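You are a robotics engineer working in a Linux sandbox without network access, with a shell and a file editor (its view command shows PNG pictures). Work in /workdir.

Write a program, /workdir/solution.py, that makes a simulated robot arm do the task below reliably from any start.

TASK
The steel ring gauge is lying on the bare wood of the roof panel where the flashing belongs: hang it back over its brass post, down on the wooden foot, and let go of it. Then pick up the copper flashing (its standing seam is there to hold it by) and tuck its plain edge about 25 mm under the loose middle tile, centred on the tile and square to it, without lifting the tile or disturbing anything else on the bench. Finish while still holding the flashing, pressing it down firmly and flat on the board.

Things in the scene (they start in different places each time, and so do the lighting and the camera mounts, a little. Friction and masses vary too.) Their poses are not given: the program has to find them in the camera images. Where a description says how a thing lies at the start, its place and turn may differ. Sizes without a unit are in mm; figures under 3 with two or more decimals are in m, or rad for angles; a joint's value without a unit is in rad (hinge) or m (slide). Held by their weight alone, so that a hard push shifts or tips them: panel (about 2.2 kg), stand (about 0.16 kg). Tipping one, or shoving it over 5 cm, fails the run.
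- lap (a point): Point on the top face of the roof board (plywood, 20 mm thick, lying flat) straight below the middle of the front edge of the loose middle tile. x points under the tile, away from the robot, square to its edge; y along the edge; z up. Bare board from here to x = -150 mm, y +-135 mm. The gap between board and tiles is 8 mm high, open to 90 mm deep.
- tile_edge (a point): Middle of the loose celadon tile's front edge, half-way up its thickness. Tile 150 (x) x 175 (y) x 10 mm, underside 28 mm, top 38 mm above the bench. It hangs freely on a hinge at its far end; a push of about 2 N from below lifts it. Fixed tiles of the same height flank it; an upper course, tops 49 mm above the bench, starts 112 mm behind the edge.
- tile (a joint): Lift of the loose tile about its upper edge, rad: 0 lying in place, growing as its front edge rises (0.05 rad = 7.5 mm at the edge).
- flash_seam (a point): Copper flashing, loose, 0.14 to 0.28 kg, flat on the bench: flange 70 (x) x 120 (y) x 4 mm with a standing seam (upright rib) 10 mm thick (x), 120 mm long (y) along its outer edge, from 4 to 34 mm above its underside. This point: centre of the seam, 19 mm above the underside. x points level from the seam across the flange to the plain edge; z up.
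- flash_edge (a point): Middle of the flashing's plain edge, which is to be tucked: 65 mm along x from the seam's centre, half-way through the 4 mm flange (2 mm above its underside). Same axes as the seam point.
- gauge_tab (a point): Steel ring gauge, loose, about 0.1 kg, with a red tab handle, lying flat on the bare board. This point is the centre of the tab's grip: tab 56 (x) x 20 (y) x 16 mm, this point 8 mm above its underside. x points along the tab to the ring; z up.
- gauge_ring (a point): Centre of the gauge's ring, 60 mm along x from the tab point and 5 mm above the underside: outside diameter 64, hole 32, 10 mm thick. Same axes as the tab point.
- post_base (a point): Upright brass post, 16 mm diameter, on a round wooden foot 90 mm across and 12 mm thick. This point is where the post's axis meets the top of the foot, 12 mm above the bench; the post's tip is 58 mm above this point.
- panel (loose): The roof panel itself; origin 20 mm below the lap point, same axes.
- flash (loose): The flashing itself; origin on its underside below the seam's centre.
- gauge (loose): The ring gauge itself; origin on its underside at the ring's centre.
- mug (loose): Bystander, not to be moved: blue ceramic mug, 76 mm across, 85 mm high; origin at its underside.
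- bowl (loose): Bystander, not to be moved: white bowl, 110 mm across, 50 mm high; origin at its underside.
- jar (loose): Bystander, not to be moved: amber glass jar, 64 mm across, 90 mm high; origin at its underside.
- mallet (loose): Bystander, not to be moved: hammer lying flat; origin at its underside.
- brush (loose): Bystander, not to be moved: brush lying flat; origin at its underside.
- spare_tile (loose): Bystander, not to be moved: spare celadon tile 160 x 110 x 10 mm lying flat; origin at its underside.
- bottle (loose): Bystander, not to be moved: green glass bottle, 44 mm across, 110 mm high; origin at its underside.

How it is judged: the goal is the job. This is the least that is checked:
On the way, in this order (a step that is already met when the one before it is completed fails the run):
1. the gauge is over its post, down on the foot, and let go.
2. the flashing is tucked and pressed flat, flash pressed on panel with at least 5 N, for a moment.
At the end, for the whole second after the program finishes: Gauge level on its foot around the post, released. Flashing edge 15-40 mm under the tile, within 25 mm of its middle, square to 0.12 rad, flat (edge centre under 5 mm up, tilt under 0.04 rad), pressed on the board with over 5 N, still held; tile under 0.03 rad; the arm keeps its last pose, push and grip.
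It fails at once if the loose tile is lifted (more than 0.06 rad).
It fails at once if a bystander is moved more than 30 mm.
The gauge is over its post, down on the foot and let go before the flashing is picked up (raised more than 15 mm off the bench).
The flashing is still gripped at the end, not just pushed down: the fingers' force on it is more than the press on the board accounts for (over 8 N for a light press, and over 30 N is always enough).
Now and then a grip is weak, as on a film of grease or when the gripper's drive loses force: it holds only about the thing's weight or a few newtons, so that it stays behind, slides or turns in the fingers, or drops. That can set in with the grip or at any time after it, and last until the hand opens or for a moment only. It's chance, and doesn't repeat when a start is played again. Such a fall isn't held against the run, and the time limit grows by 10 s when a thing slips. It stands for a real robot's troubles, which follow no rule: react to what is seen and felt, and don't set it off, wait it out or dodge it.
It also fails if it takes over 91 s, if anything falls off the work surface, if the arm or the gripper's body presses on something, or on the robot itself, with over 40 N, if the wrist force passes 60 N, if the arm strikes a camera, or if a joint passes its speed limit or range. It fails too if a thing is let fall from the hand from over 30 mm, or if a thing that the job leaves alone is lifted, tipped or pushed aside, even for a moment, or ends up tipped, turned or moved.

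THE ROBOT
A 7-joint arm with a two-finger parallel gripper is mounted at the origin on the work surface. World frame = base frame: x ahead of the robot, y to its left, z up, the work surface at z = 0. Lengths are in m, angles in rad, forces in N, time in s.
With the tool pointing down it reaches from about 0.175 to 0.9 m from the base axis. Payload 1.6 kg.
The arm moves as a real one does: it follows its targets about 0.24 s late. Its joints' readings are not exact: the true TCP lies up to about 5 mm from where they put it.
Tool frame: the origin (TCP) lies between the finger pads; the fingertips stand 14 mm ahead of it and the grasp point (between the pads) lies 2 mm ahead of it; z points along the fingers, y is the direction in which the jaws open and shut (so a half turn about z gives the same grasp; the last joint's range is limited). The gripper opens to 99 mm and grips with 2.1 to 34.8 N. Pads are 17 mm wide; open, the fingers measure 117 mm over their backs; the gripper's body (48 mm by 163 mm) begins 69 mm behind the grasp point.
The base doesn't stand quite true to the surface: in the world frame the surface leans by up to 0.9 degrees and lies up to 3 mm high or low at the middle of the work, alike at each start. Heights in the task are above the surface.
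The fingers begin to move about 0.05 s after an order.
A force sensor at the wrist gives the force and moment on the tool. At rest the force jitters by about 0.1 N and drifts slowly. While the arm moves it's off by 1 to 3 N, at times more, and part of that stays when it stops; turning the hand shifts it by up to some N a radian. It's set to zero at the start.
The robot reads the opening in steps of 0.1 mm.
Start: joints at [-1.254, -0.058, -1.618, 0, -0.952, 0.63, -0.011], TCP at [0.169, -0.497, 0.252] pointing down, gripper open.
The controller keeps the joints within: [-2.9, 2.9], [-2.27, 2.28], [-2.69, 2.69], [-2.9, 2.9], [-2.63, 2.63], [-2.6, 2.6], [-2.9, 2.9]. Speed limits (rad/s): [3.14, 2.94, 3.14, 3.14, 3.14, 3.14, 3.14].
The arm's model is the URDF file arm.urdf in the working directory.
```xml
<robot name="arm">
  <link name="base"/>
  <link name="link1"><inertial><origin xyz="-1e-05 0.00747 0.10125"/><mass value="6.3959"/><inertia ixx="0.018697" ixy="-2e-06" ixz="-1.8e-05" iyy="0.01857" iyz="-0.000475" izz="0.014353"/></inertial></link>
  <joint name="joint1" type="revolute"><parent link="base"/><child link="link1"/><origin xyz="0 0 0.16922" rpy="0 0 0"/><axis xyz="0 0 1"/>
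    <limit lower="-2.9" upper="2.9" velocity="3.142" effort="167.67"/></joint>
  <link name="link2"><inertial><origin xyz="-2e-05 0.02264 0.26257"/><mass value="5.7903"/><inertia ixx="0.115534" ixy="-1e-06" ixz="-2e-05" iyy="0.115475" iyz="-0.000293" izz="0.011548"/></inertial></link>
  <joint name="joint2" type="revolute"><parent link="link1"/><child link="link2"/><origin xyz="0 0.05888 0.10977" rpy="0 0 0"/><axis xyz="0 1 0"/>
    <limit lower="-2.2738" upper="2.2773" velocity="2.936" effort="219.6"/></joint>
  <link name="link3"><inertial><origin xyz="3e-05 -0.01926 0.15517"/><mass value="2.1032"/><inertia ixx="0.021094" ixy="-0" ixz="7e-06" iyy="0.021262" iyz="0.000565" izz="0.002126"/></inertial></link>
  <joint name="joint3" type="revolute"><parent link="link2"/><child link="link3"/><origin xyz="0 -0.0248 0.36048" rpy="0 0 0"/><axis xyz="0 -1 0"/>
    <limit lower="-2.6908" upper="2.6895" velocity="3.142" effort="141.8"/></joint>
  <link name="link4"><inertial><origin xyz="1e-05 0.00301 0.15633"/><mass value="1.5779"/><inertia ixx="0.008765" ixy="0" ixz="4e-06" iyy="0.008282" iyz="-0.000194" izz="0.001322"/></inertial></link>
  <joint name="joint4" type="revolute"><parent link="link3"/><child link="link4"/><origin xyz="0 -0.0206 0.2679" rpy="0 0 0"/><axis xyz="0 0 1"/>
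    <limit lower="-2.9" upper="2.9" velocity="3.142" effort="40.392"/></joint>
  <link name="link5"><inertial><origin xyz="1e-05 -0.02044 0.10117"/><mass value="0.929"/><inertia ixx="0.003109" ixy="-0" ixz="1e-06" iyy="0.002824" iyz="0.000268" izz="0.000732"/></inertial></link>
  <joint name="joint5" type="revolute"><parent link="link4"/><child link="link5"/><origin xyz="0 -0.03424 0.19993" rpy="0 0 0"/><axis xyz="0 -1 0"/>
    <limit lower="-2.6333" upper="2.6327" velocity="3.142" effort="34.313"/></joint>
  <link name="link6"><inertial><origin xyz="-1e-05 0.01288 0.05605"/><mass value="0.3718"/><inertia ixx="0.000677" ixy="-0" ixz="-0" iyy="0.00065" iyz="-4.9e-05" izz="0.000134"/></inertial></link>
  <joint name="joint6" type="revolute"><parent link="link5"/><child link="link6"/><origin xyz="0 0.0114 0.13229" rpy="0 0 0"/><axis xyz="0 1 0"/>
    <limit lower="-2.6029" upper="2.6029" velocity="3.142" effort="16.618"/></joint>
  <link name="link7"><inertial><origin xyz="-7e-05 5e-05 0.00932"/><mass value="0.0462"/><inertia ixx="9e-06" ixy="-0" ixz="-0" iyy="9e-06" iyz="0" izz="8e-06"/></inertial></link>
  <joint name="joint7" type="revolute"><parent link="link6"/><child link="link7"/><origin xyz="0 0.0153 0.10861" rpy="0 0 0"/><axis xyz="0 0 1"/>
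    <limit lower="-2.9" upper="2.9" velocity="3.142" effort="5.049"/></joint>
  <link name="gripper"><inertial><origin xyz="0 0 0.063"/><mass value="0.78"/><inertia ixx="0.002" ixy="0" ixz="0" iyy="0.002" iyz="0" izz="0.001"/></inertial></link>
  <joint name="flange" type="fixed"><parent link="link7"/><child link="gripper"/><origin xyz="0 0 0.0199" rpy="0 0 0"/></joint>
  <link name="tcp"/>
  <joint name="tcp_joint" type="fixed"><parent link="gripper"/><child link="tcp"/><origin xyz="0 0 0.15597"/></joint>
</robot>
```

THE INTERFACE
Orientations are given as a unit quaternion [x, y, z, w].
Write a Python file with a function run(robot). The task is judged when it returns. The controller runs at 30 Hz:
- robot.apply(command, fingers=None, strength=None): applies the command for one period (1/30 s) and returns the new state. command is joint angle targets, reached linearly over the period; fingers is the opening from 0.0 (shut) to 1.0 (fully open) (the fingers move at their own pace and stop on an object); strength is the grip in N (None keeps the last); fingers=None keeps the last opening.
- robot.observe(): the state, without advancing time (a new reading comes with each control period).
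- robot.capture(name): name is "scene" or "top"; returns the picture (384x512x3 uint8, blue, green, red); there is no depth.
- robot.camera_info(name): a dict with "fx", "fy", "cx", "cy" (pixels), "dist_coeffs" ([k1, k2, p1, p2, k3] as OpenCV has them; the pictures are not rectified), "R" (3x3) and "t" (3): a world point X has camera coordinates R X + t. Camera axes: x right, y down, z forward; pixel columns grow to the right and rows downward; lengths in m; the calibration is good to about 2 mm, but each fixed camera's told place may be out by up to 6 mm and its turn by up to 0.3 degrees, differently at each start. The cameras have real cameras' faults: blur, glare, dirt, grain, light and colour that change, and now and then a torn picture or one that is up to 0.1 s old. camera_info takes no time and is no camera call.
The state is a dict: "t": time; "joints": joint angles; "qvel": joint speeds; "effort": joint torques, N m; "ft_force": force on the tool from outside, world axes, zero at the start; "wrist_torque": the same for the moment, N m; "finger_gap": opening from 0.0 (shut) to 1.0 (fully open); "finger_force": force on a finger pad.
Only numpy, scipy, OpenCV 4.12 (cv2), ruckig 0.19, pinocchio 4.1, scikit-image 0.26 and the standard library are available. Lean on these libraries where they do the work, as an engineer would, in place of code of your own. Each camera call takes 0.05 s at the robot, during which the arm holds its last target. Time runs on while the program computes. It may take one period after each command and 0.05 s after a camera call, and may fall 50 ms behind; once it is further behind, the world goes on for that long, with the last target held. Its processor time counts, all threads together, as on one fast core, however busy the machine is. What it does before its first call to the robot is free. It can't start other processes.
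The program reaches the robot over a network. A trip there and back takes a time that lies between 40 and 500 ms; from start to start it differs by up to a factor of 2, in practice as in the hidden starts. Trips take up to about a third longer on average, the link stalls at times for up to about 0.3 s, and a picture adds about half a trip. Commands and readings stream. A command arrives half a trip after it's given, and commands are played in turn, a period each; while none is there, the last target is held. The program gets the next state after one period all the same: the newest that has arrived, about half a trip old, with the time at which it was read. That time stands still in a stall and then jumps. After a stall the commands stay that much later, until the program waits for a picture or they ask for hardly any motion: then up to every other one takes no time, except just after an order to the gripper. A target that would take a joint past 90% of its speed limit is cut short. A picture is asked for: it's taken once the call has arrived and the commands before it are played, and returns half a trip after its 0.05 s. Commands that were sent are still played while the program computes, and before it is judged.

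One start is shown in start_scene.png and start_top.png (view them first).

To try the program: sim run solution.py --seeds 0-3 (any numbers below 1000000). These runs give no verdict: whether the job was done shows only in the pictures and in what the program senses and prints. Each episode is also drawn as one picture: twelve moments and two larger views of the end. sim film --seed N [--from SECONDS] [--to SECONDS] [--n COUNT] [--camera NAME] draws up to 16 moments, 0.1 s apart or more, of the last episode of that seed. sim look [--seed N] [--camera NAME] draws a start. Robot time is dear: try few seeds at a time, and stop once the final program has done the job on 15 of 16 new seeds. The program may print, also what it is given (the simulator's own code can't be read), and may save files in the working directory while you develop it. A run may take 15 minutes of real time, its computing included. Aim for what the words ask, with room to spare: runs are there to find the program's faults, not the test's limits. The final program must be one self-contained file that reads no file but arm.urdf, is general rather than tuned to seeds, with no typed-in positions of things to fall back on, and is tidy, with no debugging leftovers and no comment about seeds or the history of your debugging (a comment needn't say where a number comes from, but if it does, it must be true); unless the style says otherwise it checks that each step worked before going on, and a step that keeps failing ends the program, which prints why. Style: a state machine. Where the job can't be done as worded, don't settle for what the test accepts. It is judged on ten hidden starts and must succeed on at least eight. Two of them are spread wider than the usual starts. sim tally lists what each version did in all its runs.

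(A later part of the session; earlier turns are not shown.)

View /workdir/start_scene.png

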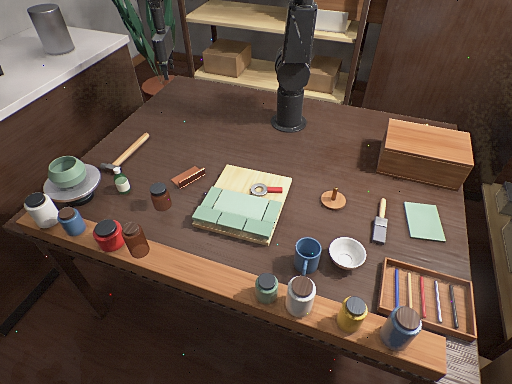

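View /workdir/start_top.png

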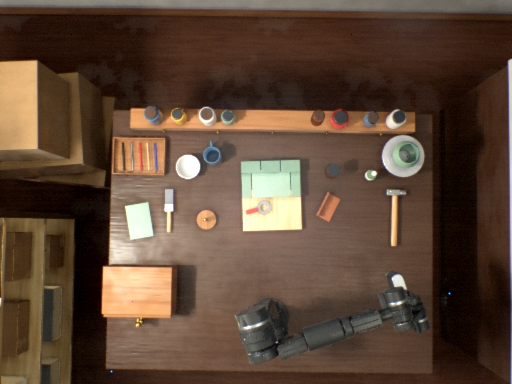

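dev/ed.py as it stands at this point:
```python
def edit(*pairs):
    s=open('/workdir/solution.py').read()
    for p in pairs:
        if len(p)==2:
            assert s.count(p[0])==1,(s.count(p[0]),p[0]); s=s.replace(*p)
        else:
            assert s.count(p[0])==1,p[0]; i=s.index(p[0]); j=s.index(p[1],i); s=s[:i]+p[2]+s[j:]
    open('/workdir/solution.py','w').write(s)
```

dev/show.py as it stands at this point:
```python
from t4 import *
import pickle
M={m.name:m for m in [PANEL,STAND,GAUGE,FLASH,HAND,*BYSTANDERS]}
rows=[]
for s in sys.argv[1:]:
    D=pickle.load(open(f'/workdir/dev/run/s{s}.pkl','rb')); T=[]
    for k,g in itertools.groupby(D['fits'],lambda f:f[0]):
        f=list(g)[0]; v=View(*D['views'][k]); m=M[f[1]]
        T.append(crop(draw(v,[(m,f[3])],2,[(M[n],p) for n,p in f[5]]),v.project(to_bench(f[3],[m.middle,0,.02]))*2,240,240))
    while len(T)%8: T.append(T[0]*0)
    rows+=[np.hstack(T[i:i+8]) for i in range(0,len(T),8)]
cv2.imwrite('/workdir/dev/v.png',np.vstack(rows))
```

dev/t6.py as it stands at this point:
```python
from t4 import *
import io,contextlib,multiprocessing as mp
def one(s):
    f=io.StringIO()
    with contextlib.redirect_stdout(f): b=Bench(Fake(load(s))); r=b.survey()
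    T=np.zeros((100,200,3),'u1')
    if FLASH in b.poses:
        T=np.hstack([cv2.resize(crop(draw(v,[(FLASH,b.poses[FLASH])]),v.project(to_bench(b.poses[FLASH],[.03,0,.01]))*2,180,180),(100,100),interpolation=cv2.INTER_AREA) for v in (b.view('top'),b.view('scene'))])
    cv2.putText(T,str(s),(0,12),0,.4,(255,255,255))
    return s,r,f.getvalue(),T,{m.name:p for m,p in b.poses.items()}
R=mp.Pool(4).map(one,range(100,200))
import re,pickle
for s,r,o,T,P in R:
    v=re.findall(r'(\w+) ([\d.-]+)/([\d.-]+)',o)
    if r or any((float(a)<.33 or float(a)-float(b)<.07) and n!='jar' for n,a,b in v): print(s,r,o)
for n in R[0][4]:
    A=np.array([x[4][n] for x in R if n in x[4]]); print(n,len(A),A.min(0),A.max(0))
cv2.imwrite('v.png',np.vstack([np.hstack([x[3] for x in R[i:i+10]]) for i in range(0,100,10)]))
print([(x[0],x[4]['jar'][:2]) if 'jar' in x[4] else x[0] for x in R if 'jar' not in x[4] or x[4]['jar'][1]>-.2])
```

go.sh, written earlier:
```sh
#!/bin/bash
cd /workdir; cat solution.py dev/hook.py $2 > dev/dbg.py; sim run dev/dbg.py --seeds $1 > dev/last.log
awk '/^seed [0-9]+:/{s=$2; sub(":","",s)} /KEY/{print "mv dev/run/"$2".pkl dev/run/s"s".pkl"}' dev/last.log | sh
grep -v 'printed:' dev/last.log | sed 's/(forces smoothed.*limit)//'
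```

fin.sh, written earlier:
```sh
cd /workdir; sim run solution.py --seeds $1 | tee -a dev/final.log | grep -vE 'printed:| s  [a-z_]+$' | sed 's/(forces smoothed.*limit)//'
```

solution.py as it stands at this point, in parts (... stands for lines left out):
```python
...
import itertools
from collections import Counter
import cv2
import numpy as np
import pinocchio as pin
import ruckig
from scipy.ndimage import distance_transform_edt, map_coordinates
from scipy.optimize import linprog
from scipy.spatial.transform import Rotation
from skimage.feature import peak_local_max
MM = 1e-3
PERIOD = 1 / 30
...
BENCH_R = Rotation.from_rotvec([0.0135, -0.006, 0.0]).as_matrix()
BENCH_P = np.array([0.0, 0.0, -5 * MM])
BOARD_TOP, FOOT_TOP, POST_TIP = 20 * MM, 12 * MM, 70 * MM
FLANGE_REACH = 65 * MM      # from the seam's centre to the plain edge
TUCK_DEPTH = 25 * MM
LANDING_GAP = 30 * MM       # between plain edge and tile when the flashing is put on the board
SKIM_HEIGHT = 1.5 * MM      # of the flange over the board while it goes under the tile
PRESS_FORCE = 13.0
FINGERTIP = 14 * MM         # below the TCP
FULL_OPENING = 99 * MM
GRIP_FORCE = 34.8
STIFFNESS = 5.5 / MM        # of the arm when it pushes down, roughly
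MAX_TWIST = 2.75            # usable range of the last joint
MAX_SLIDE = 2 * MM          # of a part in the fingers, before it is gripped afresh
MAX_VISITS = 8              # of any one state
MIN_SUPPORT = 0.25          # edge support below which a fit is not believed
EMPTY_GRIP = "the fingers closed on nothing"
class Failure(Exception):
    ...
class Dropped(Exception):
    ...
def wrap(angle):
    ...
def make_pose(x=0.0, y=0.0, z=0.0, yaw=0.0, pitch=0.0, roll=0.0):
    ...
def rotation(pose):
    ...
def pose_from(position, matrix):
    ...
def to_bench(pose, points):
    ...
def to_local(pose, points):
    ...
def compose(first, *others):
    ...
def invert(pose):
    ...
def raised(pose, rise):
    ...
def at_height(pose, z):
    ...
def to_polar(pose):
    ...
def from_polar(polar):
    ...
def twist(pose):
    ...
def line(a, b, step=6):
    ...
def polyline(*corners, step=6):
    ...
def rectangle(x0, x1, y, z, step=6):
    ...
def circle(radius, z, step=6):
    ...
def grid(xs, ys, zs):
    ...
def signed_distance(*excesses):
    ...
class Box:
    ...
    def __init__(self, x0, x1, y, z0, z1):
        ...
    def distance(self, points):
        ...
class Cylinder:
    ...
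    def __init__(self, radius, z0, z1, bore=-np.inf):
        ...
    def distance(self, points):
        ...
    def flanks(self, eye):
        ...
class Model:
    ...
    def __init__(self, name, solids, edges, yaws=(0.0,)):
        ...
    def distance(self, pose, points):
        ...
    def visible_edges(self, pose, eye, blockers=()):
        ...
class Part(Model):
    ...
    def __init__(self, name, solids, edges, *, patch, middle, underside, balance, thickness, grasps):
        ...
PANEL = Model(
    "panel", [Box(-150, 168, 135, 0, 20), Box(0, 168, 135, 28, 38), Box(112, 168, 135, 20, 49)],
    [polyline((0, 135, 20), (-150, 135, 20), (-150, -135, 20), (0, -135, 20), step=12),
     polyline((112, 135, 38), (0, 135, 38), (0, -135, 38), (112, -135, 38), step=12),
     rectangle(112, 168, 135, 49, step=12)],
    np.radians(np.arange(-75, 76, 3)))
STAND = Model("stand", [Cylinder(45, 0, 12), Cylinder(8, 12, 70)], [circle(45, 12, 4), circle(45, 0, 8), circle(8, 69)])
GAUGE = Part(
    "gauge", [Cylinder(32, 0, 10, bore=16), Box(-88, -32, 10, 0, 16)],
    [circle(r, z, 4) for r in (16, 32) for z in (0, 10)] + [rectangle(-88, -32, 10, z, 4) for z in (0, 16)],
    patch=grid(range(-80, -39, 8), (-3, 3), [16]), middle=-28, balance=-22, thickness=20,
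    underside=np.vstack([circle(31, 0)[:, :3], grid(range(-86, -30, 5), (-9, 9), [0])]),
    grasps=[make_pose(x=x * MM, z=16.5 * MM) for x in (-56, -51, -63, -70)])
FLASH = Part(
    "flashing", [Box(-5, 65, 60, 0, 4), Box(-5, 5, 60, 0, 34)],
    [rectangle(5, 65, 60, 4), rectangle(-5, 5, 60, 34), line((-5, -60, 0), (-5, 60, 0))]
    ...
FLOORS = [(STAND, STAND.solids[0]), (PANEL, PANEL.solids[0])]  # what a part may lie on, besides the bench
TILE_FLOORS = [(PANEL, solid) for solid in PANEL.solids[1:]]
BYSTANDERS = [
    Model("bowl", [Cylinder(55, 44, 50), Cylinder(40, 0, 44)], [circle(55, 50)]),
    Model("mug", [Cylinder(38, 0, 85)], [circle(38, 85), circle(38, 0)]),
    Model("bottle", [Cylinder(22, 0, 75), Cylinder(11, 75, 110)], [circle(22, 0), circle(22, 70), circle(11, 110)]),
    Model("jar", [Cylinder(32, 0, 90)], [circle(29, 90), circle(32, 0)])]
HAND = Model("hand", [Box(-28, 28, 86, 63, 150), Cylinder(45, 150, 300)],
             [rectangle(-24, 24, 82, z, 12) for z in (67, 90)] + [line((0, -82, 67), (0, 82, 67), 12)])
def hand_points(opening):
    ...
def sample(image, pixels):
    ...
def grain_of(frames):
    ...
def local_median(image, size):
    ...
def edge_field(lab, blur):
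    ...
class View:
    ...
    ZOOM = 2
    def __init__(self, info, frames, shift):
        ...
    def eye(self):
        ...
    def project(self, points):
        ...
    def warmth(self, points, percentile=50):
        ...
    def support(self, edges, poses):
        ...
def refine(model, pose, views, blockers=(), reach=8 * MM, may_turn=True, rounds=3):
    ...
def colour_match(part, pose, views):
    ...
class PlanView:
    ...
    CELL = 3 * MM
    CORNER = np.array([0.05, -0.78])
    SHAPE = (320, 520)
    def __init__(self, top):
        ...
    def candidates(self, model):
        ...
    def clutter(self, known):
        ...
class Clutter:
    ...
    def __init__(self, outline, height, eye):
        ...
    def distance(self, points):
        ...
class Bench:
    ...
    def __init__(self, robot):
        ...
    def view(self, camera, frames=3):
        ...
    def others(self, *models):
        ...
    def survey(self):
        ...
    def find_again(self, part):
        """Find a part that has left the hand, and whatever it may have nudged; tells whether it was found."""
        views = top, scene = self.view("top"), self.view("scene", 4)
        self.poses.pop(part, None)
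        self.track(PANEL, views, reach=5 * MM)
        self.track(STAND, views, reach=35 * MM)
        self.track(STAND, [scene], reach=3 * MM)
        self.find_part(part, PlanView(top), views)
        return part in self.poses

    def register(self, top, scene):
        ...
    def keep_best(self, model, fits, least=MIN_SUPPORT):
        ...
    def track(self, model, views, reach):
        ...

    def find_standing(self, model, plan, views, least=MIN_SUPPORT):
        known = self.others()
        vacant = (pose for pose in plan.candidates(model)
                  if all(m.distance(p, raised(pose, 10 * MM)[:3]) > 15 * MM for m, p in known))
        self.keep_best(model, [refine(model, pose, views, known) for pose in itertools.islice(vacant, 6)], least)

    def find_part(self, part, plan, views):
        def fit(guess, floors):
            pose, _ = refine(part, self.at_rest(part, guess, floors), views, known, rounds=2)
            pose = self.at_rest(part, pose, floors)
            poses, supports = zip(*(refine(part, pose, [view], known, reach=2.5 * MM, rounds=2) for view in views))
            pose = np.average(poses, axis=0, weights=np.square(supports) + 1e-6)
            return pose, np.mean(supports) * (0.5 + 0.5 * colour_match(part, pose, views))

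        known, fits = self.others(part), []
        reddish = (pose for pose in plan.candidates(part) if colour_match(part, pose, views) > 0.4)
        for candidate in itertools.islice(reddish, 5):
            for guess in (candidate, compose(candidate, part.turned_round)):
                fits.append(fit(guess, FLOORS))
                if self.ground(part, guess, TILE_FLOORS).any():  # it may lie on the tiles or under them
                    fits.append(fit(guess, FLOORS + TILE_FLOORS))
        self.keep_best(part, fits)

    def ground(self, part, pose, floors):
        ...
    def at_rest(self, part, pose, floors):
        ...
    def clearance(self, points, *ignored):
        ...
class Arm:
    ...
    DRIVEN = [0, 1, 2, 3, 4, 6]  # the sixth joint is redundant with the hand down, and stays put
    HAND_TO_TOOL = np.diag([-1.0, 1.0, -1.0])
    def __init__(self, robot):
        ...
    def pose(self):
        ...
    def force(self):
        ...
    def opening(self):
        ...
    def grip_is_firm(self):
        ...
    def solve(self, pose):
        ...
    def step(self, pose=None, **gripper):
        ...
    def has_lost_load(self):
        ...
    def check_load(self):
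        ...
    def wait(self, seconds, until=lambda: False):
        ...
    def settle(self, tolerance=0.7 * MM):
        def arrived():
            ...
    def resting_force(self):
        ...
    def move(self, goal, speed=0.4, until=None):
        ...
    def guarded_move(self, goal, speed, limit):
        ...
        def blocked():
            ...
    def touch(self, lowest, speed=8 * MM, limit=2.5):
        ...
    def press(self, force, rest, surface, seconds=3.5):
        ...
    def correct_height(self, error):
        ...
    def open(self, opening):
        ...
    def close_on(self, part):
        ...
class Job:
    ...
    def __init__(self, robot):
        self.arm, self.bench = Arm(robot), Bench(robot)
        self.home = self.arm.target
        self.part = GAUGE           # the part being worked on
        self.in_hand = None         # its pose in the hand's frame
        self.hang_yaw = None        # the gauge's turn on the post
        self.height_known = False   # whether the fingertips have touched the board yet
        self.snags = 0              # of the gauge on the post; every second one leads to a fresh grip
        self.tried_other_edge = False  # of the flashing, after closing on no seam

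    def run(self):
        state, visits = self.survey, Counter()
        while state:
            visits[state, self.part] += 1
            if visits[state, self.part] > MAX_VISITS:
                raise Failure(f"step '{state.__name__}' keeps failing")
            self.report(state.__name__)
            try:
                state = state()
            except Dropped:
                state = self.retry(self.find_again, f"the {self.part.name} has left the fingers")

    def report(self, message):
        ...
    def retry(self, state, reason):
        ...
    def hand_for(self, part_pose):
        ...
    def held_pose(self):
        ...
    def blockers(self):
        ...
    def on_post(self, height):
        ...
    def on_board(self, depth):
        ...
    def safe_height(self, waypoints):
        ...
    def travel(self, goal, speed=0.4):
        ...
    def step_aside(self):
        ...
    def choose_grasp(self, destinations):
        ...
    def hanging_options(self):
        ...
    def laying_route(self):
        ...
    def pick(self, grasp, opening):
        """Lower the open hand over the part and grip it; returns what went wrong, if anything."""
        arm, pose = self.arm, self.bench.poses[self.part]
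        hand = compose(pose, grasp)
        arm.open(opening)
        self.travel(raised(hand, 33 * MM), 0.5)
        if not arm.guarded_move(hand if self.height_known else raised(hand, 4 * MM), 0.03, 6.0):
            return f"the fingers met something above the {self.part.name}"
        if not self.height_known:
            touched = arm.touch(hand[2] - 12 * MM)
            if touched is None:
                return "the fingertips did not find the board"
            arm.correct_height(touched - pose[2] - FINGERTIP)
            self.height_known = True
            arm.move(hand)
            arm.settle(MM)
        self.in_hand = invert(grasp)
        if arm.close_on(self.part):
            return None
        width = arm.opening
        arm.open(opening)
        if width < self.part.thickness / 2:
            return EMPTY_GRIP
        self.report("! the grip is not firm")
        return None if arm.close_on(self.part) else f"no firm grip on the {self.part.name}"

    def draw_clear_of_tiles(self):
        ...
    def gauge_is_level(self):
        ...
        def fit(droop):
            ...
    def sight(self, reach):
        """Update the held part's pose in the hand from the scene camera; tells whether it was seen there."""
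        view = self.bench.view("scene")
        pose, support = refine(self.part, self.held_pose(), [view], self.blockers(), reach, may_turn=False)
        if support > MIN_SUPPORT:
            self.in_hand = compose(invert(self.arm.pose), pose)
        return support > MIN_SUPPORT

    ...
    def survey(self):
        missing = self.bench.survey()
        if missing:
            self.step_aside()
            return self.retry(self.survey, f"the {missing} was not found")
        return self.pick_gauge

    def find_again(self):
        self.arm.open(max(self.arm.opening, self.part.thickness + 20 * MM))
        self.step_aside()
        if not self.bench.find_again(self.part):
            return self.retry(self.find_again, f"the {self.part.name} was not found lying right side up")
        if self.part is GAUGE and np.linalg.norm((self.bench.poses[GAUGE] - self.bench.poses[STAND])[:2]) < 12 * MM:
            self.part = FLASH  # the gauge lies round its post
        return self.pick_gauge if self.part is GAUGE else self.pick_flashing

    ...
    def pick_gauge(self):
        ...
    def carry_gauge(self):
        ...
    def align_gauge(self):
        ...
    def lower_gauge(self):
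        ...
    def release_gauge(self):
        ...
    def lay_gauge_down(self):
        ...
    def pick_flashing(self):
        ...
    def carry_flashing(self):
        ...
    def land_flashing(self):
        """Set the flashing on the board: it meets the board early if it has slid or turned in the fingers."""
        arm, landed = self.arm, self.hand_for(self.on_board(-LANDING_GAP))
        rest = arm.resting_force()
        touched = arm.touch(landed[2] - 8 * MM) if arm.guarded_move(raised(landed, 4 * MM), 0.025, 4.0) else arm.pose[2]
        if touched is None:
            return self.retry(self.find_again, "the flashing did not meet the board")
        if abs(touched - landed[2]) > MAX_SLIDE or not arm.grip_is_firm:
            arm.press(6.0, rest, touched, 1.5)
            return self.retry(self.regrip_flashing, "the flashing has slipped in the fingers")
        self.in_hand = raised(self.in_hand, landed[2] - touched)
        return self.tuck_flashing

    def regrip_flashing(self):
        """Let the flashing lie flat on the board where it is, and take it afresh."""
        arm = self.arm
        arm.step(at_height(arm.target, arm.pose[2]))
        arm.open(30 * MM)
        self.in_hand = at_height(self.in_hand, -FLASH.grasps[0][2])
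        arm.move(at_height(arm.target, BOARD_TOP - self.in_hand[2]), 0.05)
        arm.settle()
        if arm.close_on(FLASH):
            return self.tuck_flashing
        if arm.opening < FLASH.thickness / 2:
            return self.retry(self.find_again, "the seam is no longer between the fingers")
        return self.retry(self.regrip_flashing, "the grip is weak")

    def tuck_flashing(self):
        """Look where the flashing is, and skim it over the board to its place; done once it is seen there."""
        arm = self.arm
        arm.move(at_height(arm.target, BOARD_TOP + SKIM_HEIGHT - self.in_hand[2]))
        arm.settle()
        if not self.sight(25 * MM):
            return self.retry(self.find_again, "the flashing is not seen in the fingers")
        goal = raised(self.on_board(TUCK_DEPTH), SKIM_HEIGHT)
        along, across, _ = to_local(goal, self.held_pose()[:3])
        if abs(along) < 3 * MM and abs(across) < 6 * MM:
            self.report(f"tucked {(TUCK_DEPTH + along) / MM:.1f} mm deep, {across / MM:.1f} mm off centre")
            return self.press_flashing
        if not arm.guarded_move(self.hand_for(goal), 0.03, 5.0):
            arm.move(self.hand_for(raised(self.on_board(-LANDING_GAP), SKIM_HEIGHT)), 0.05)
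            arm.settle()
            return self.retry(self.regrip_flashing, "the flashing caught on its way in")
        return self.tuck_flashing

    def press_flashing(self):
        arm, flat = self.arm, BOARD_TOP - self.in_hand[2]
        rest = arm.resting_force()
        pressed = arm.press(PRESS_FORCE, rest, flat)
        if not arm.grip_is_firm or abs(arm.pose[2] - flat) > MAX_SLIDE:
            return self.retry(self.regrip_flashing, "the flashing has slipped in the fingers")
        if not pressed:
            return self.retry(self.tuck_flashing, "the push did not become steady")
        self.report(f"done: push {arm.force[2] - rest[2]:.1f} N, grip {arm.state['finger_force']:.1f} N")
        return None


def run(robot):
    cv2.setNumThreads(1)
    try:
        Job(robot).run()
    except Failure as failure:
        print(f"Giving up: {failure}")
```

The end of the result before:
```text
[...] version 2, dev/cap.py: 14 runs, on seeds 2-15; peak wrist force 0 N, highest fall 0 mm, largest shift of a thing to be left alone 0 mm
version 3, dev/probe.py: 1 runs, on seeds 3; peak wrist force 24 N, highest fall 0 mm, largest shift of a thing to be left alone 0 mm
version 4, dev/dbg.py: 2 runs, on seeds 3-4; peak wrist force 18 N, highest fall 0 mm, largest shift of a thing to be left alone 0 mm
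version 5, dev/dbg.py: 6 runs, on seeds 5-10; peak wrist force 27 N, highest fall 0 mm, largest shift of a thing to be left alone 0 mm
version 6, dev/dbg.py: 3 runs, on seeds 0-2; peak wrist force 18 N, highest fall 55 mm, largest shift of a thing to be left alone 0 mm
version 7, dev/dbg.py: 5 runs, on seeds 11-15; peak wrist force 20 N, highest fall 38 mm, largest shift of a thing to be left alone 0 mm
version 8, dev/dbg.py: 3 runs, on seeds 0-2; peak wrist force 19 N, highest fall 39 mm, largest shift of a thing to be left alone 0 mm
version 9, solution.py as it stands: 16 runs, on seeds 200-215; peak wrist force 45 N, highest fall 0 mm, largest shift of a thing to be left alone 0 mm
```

```bash
cd /workdir; grep -A28 '^seed 209:' dev/final.log | cut -c1-90; f=$(sim film --seed 209 --from 32 --to 56 --n 12 --camera scene | awk '/picture/{print $NF}'); python3 -c "
import cv2,numpy as np
im=cv2.imread('$f');print(im.shape);h,w=im.shape[0]//3,im.shape[1]//4
T=[cv2.resize(im[i*h:(i+1)*h,j*w:(j+1)*w][int(h*.3):int(h*.7),int(w*.3):int(w*.7)],(480,360),interpolation=cv2.INTER_CUBIC) for i in range(3) for j in range(4)]
cv2.imwrite('dev/f.png',np.vstack([np.hstack(T[i:i+4]) for i in (0,4,8)]))"
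```

View /workdir/pics/film_47_209.png

View /workdir/dev/f.png

```text
seed 209: stopped at 91.01 s: out of time (91.01 s, 5.44 s of it while the program compute
  peaks (forces smoothed over 0.04 s; joint_speed as a share of its limit): {'wrist_N': 45
  printed:
      0.0 s  survey
      4.3 s  pick_gauge
     12.5 s  carry_gauge
     16.6 s  align_gauge
     18.9 s  lower_gauge
     23.5 s  release_gauge
     25.8 s  the gauge lies on the foot, 0.4 mm off the post's axis
     25.8 s  pick_flashing
     32.2 s  carry_flashing
     37.2 s  land_flashing
     40.0 s  tuck_flashing
     44.0 s  tuck_flashing
     44.8 s  ! the flashing is not seen in the fingers
     44.8 s  find_again
     51.2 s  pick_flashing
     55.8 s  ! the fingers met something above the flashing
     55.8 s  find_again
     61.8 s  pick_flashing
     66.1 s  ! the fingers met something above the flashing
     66.1 s  find_again
     72.2 s  pick_flashing
     76.5 s  ! the fingers met something above the flashing
     76.5 s  find_again
     82.8 s  pick_flashing
     87.0 s  ! the fingers met something above the flashing
     87.0 s  find_again
(675, 1200, 3)
```

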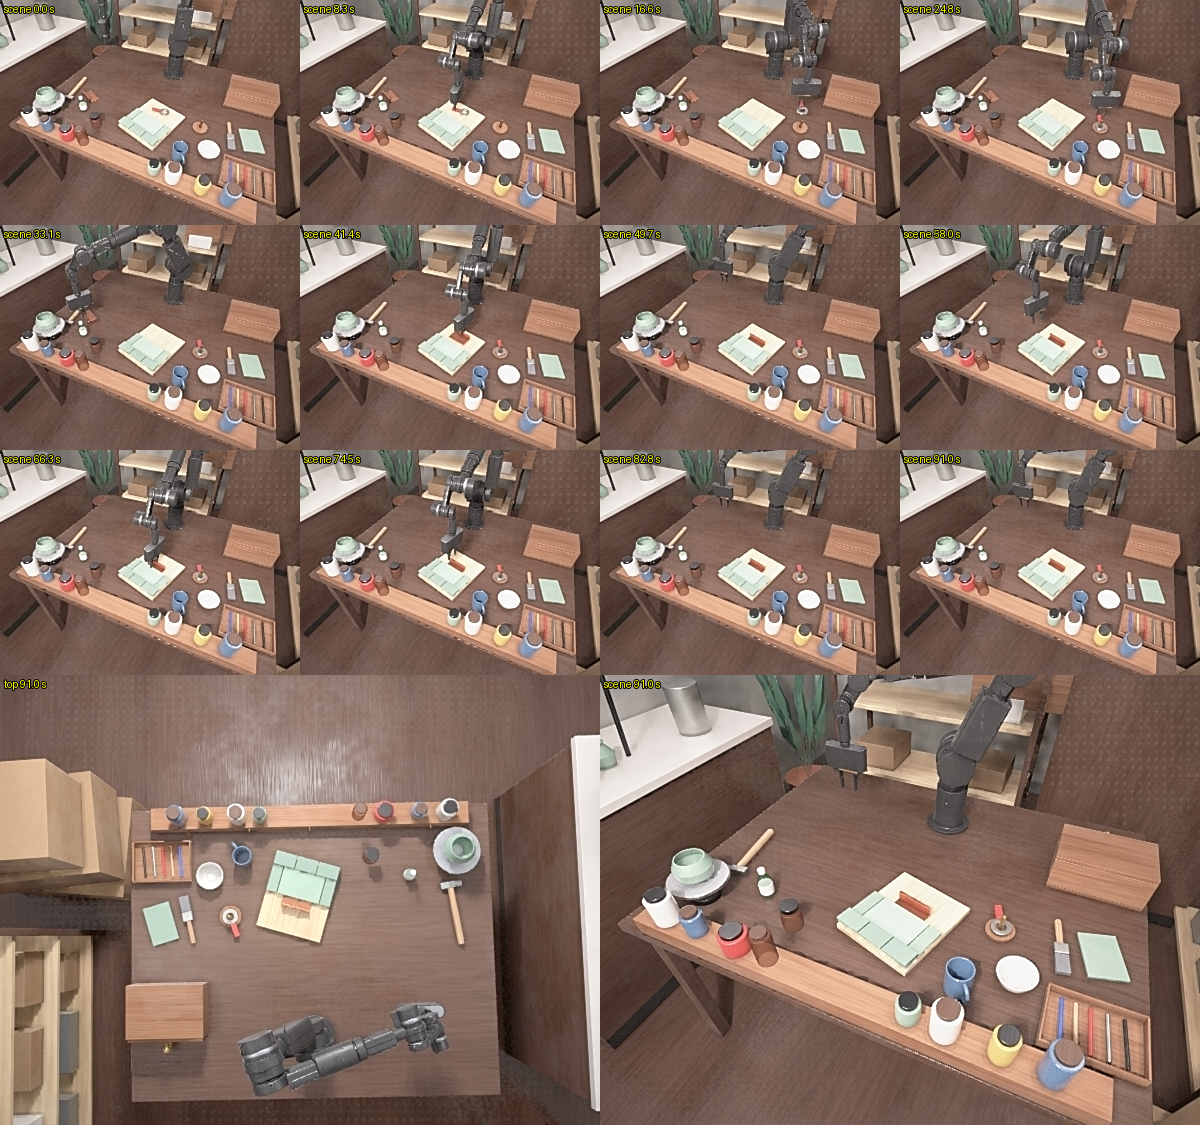

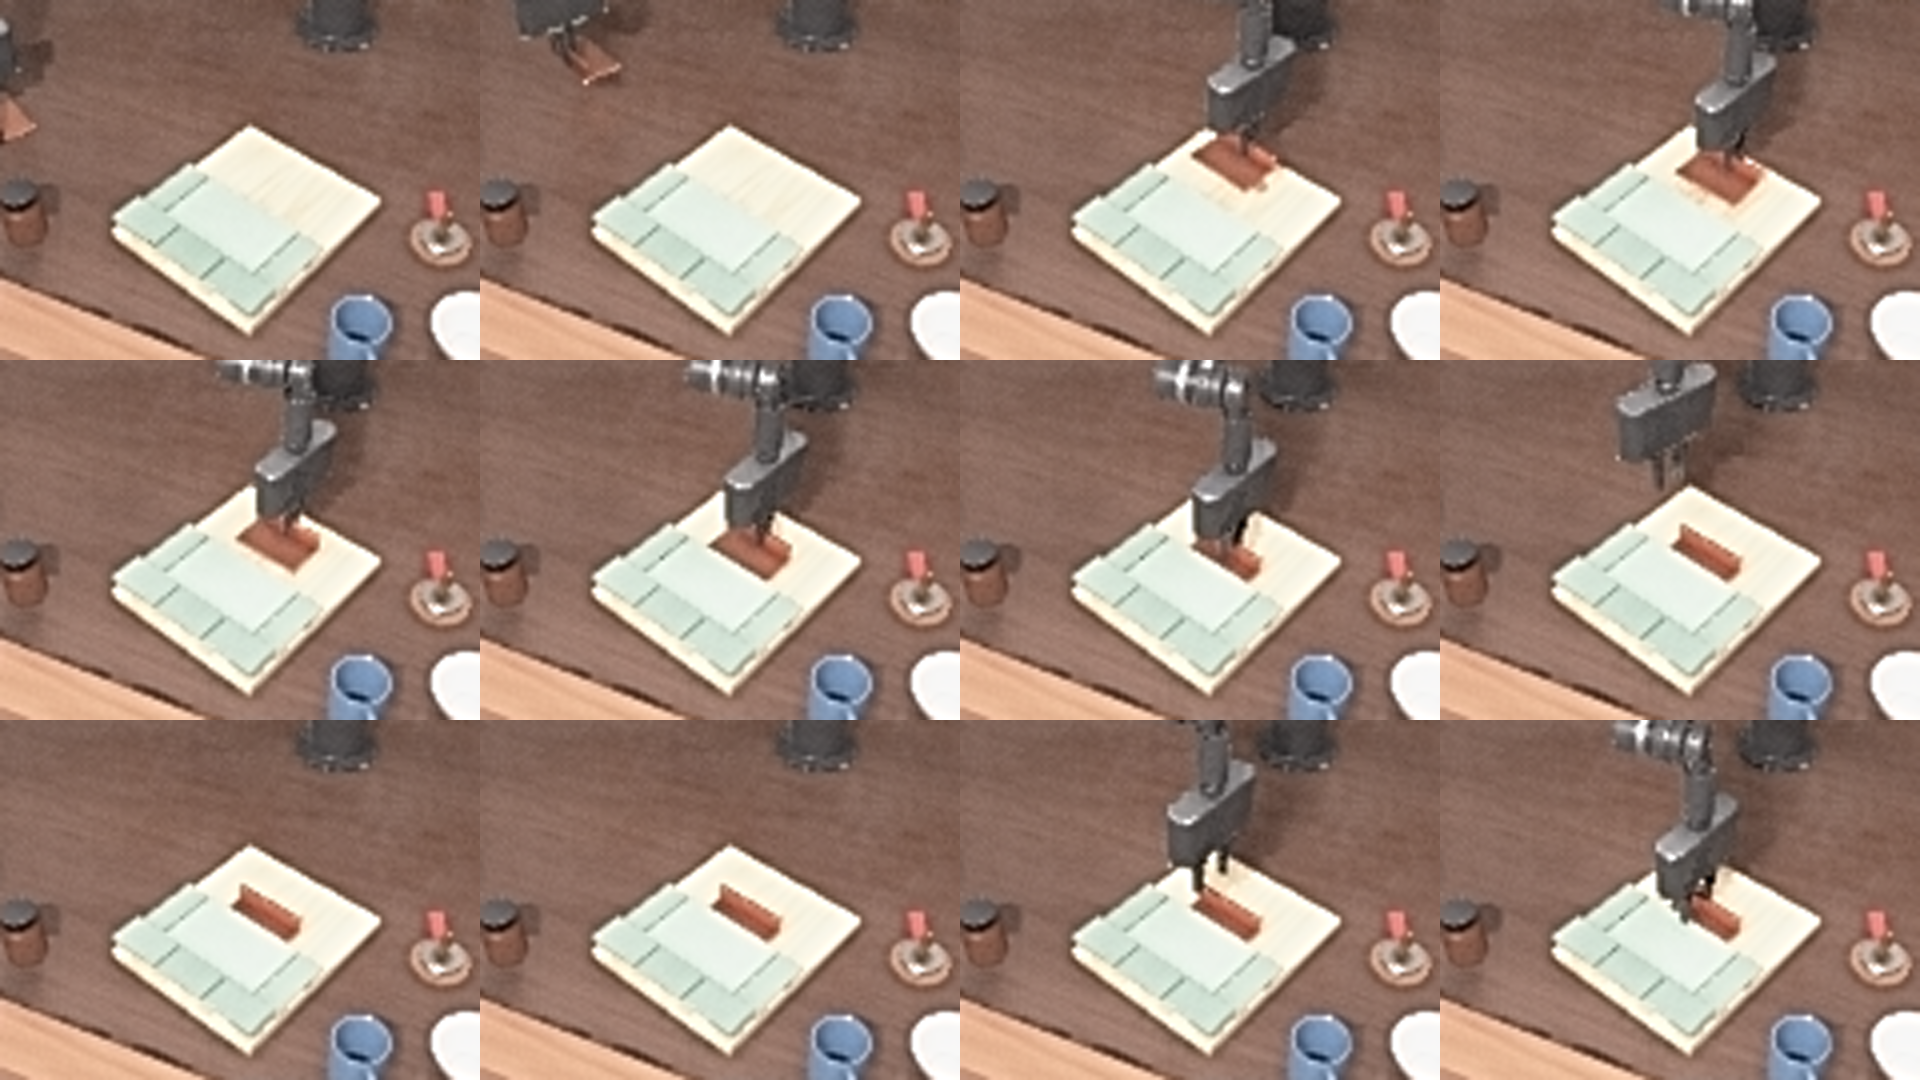

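```bash
cd /workdir/dev; python3 - <<'E'
from ed import edit
edit(
('    def tuck_flashing','    def press_flashing','''    def measure_flashing(self):
        """Lift the flashing just off the board, and look at it while it is still in full view."""
        arm = self.arm
        arm.move(at_height(arm.target, BOARD_TOP + SKIM_HEIGHT - self.in_hand[2]))
        arm.move(self.hand_for(raised(self.on_board(-LANDING_GAP), SKIM_HEIGHT)), 0.05)
        arm.settle()
        if self.sight(25 * MM) or self.sight(40 * MM):
            return self.tuck_flashing
        return self.retry(self.find_again, "the flashing is not seen in the fingers")

    def tuck_flashing(self):
        """Skim the flashing under the tile. The jaws push the seam, so it goes in as far as the hand does."""
        arm = self.arm
        if not arm.guarded_move(self.hand_for(raised(self.on_board(TUCK_DEPTH), SKIM_HEIGHT)), 0.03, 5.0):
            arm.move(self.hand_for(raised(self.on_board(-LANDING_GAP), SKIM_HEIGHT)), 0.05)
            arm.settle()
            return self.retry(self.regrip_flashing, "the flashing caught on its way in")
        return self.press_flashing

'''),
('        if not pressed:','def run(robot)','''        if not pressed:
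            return self.retry(self.measure_flashing, "the push did not become steady")
        depth, across, _ = to_local(self.bench.poses[PANEL], to_bench(self.held_pose(), [FLANGE_REACH, 0, 0]))
        if np.hypot(depth - TUCK_DEPTH, across) > 4 * MM:
            return self.retry(self.measure_flashing, "the flashing is not in its place")
        self.report(f"done: tucked {depth / MM:.1f} mm deep, {across / MM:.1f} mm off centre, "
                    f"push {arm.force[2] - rest[2]:.1f} N, grip {arm.state['finger_force']:.1f} N")
        return None


'''),
('''landed[2] - touched)
        return self.tuck_flashing''','''landed[2] - touched)
        return self.measure_flashing'''),
('''        if arm.close_on(FLASH):
            return self.tuck_flashing''','''        if arm.close_on(FLASH):
            return self.measure_flashing'''),
('raised(hand, 4 * MM), 0.03, 6.0)','raised(hand, 4 * MM), 0.022, 5.0)'),
('''        self.poses.pop(part, None)
''','''        last_seen = [self.poses.pop(part)] if part in self.poses else []
'''),
('self.find_part(part, PlanView(top), views)','self.find_part(part, PlanView(top), views, last_seen)'),
('def find_part(self, part, plan, views):','def find_part(self, part, plan, views, hints=()):'),
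('in itertools.islice(reddish, 5):','in (*hints, *itertools.islice(reddish, 5)):'),
('''            return pose, np.mean(supports) *''','''            if PANEL.distance(self.poses[PANEL], to_bench(pose, part.grasps[0][:3])) < 8 * MM:
                return pose, 0.0  # its handle would be inside a tile
            return pose, np.mean(supports) *'''),
('''    def find_again(self):
''','''    def find_again(self):
        if self.arm.load:
            self.bench.poses[self.part] = self.bench.at_rest(self.part, self.held_pose(), FLOORS)
'''),
)
E
cat > inj2.py <<'E'

_pf=Job.press_flashing
def press_flashing(self):
    if not _D.get('once'):
        _D['once']=1; return self.find_again
    return _pf(self)
Job.press_flashing=press_flashing
E
./go.sh 209 dev/inj2.py; python3 show.py 209; cd ..; OMP_NUM_THREADS=1 python3 dev/t6.py | tail -9; rm v.png
```

View /workdir/dev/v.png

```text
seed 209: ran (70.89 s, 3.39 s of it while the program computed)
  peaks : {'wrist_N': 18.48, 'joint_speed': 0.57}
    KEY 04702907 height_error 0.3
    0.0 survey | 0.0 pick_gauge | 12.8 carry_gauge | 16.0 align_gauge | 19.2 lower_gauge | 23.8 release_gauge | 25.4 the gauge lies on the foot, 0.6 mm off the post's axis | 25.4 pick_flashing | 32.9 carry_flashing | 37.9 land_flashing | 40.6 measure_flashing | 41.4 tuck_flashing | 44.7 press_flashing | 44.7 find_again | 48.8 pick_flashing | 58.7 carry_flashing | 60.0 land_flashing | 62.8 measure_flashing | 63.5 tuck_flashing | 66.7 press_flashing | 69.4 done: tucked 25.9 mm deep, 0.4 mm off centre, push 13.2 N, grip 34.8 N
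    g(-4.4,-0.6)0.43/0.37 g(1.5,0.0)0.44 g(0.4,0.4)0.57 f(-3.3,-4.6)0.33 f(0.0,1.4)0.34 
seed 209 drawn, picture: /workdir/pics/film_53_209.png
1 run
panel 100 [ 0.484 -0.146  0.    -0.296  0.     0.   ] [0.625 0.127 0.    0.295 0.    0.   ]
stand 100 [ 0.335 -0.478  0.     0.     0.     0.   ] [0.65  0.474 0.    0.    0.    0.   ]
bowl 100 [0.563 0.258 0.    0.    0.    0.   ] [0.765 0.42  0.    0.    0.    0.   ]
mug 100 [0.646 0.127 0.    0.    0.    0.   ] [0.761 0.306 0.    0.    0.    0.   ]
bottle 100 [ 0.615 -0.46   0.     0.     0.     0.   ] [ 0.718 -0.359  0.     0.     0.     0.   ]
jar 100 [ 0.643 -0.38   0.     0.     0.     0.   ] [ 0.79  -0.192  0.     0.     0.     0.   ]
gauge 100 [ 0.41  -0.203  0.02   0.033  0.     0.   ] [0.58  0.162 0.02  6.185 0.    0.   ]
flashing 100 [ 0.341 -0.445  0.    -3.027  0.     0.   ] [0.64  0.513 0.    6.152 0.    0.   ]
[(187, array([ 0.79 , -0.192]))]
```

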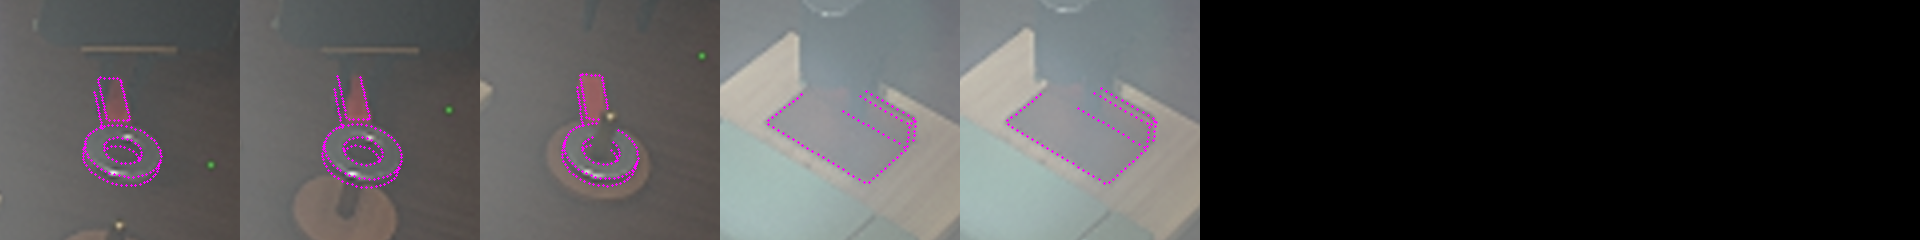

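```bash
cd /workdir/dev; python3 - <<'E'
from ed import edit
edit(('self.sight(25 * MM) or self.sight(40 * MM)','self.sight(25 * MM)'),
('''        if support > MIN_SUPPORT:
            self.in_hand = compose(invert(self.arm.pose), pose)
        return support > MIN_SUPPORT
''','''        seen = support > 0.8 * MIN_SUPPORT  # the fingers already tell that it is there
        if seen:
            self.in_hand = compose(invert(self.arm.pose), pose)
        return seen
'''),
('        self.part = GAUGE   ','    def run(self)','''        self.part = GAUGE               # the part being worked on
        self.in_hand = None             # its pose in the hand's frame
        self.hang_yaw = None            # the gauge's turn on the post
        self.height_known = False       # whether the fingertips have touched the board yet
        self.snags = 0                  # of the gauge on the post; every second one leads to a fresh grip
        self.tried_other_edge = False   # of the flashing, after closing on no seam

'''))
E
rm final.log; sh fin.sh 300-307
```

```text
seed 300: ran (47.12 s, 2.52 s of it while the program computed)
  peaks : {'wrist_N': 18.65, 'joint_speed': 0.52}
     25.9 s  the gauge lies on the foot, 0.2 mm off the post's axis
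     45.7 s  done: tucked 25.5 mm deep, -0.0 mm off centre, push 13.1 N, grip 34.8 N
seed 301: ran (46.1 s, 2.51 s of it while the program computed)
  peaks : {'wrist_N': 19.47, 'joint_speed': 0.57}
     25.7 s  the gauge lies on the foot, 0.4 mm off the post's axis
     44.7 s  done: tucked 25.9 mm deep, -0.1 mm off centre, push 12.8 N, grip 34.7 N
seed 302: ran (46.15 s, 2.55 s of it while the program computed)
  peaks : {'wrist_N': 18.67, 'joint_speed': 0.57}
     24.3 s  the gauge lies on the foot, 1.1 mm off the post's axis
     44.8 s  done: tucked 25.7 mm deep, -0.2 mm off centre, push 13.5 N, grip 34.8 N
seed 303: ran (44.46 s, 2.51 s of it while the program computed)
  peaks : {'wrist_N': 18.89, 'joint_speed': 0.6}
     24.3 s  the gauge lies on the foot, 5.5 mm off the post's axis
     43.1 s  done: tucked 25.7 mm deep, -0.0 mm off centre, push 13.5 N, grip 34.7 N
seed 304: ran (48.56 s, 2.25 s of it while the program computed)
  peaks : {'wrist_N': 17.72, 'joint_speed': 0.64}
     26.7 s  the gauge lies on the foot, 1.5 mm off the post's axis
     47.1 s  done: tucked 26.7 mm deep, 0.0 mm off centre, push 13.1 N, grip 34.7 N
seed 305: ran (68.11 s, 3.08 s of it while the program computed)
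  peaks : {'wrist_N': 17.77, 'joint_speed': 0.34}
     17.2 s  ! the gauge has slipped in the fingers
     29.7 s  ! the grip is not firm
     35.7 s  ! the ring is not where it was in the hand
     47.7 s  the gauge lies on the foot, 8.0 mm off the post's axis
     66.7 s  done: tucked 25.5 mm deep, -0.0 mm off centre, push 13.5 N, grip 34.8 N
seed 306: ran (46.0 s, 2.58 s of it while the program computed)
  peaks : {'wrist_N': 16.94, 'joint_speed': 0.55}
     26.2 s  the gauge lies on the foot, 0.0 mm off the post's axis
     44.6 s  done: tucked 26.1 mm deep, -0.5 mm off centre, push 13.3 N, grip 34.8 N
seed 307: ran (48.38 s, 2.65 s of it while the program computed)
  peaks : {'wrist_N': 19.13, 'joint_speed': 0.57}
     27.1 s  the gauge lies on the foot, 0.4 mm off the post's axis
     47.0 s  done: tucked 25.8 mm deep, -0.2 mm off centre, push 13.4 N, grip 34.8 N
seed 300 drawn, picture: /workdir/pics/film_61_300.png
seed 301 drawn, picture: /workdir/pics/film_61_301.png
seed 302 drawn, picture: /workdir/pics/film_61_302.png
seed 303 drawn, picture: /workdir/pics/film_61_303.png
seed 304 drawn, picture: /workdir/pics/film_61_304.png
seed 305 drawn, picture: /workdir/pics/film_61_305.png
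seed 306 drawn, picture: /workdir/pics/film_61_306.png
seed 307 drawn, picture: /workdir/pics/film_61_307.png
8 run
```

```bash
cd /workdir; sh dev/fin.sh 308-315 | grep -v drawn; sim tally | tail -2; python3 -c "
import cv2,glob,numpy as np
T=[]
for s in range(300,316):
    im=cv2.imread(glob.glob(f'pics/film_*_{s}.png')[0]); t=cv2.resize(im[800:1000,740:1070],None,fx=1.5,fy=1.5,interpolation=cv2.INTER_CUBIC); cv2.putText(t,str(s),(4,18),0,.6,(0,255,255),2); T.append(t)
cv2.imwrite('dev/v.png',np.vstack([np.hstack(T[i:i+4]) for i in range(0,16,4)]))"; grep -niE 'seed|debug|pickle|open\(.*/' solution.py; awk 'length>120' solution.py
```

View /workdir/dev/v.png

```text
seed 308: ran (46.0 s, 2.38 s of it while the program computed)
  peaks : {'wrist_N': 18.29, 'joint_speed': 0.58}
     25.1 s  the gauge lies on the foot, 4.4 mm off the post's axis
     44.6 s  done: tucked 26.0 mm deep, -0.0 mm off centre, push 13.3 N, grip 34.8 N
seed 309: ran (43.71 s, 2.62 s of it while the program computed)
  peaks : {'wrist_N': 17.72, 'joint_speed': 0.48}
     23.7 s  the gauge lies on the foot, 1.0 mm off the post's axis
     42.3 s  done: tucked 25.5 mm deep, 0.0 mm off centre, push 13.7 N, grip 34.6 N
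seed 310: ran (45.68 s, 2.58 s of it while the program computed)
  peaks : {'wrist_N': 18.01, 'joint_speed': 0.57}
     24.6 s  the gauge lies on the foot, 1.5 mm off the post's axis
     44.3 s  done: tucked 25.9 mm deep, -0.2 mm off centre, push 13.3 N, grip 34.8 N
seed 311: ran (48.53 s, 2.39 s of it while the program computed)
  peaks : {'wrist_N': 21.09, 'joint_speed': 0.33}
     27.4 s  the gauge lies on the foot, 1.2 mm off the post's axis
     47.1 s  done: tucked 25.9 mm deep, -0.0 mm off centre, push 12.8 N, grip 34.8 N
seed 312: ran (49.95 s, 2.53 s of it while the program computed)
  peaks : {'wrist_N': 19.18, 'joint_speed': 0.57}
     26.9 s  the gauge lies on the foot, 1.1 mm off the post's axis
     48.5 s  done: tucked 26.8 mm deep, 0.7 mm off centre, push 13.1 N, grip 34.6 N
seed 313: ran (46.0 s, 2.67 s of it while the program computed)
  peaks : {'wrist_N': 17.17, 'joint_speed': 0.57}
     25.3 s  the gauge lies on the foot, 1.9 mm off the post's axis
     44.6 s  done: tucked 25.5 mm deep, 0.0 mm off centre, push 13.5 N, grip 34.8 N
seed 314: ran (58.39 s, 2.61 s of it while the program computed)
  peaks : {'wrist_N': 14.99, 'joint_speed': 0.71}
     15.3 s  ! the gauge has slipped in the fingers
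     37.6 s  the gauge lies on the foot, 1.0 mm off the post's axis
     57.0 s  done: tucked 26.4 mm deep, -0.1 mm off centre, push 13.4 N, grip 34.7 N
seed 315: ran (47.01 s, 2.56 s of it while the program computed)
  peaks : {'wrist_N': 19.78, 'joint_speed': 0.6}
     25.7 s  the gauge lies on the foot, 4.8 mm off the post's axis
     45.6 s  done: tucked 26.5 mm deep, 0.1 mm off centre, push 12.8 N, grip 34.7 N
8 run
version 10, dev/dbg.py: 1 runs, on seeds 209; peak wrist force 18 N, highest fall 0 mm, largest shift of a thing to be left alone 0 mm
version 11, solution.py as it stands: 16 runs, on seeds 300-315; peak wrist force 21 N, highest fall 0 mm, largest shift of a thing to be left alone 0 mm
```

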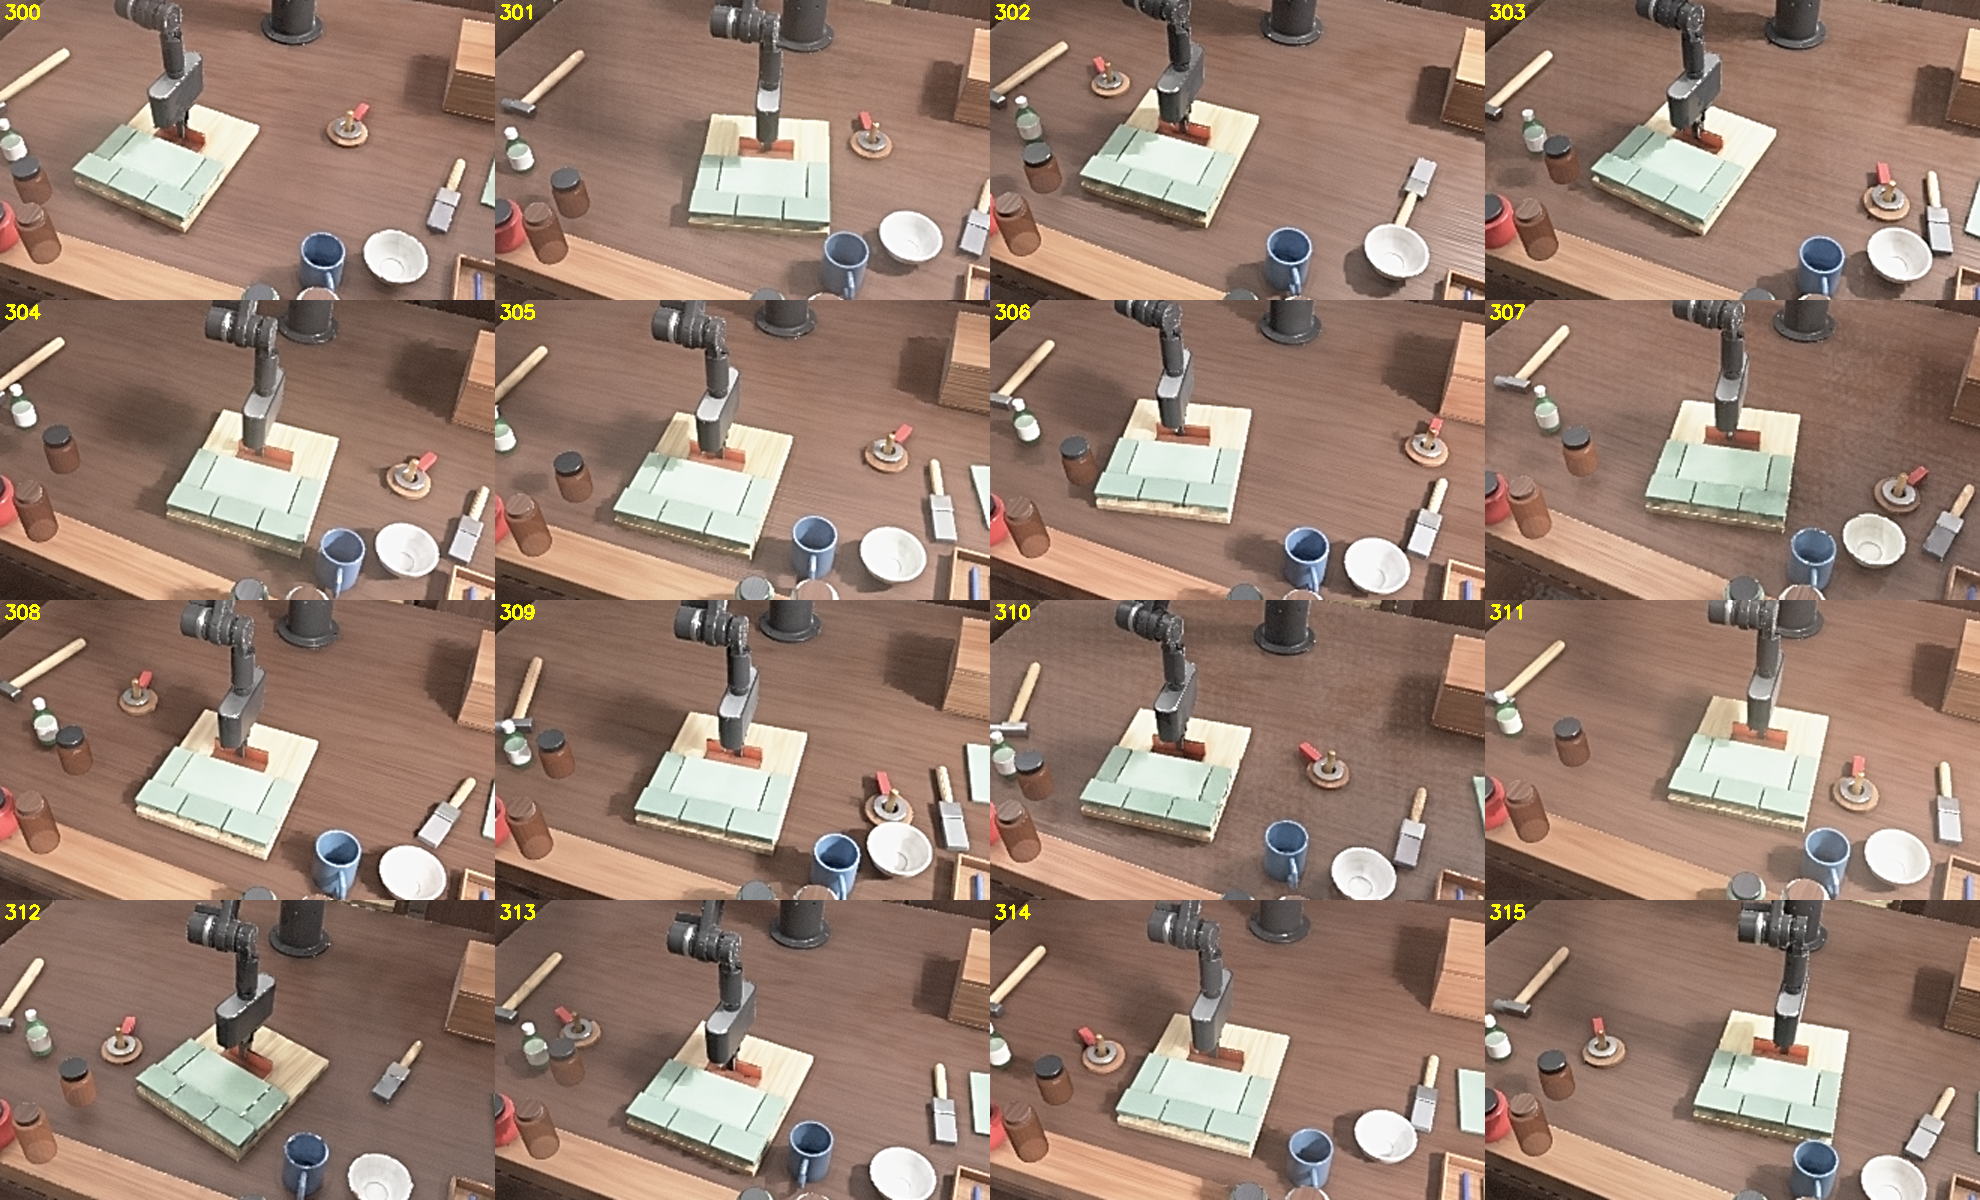

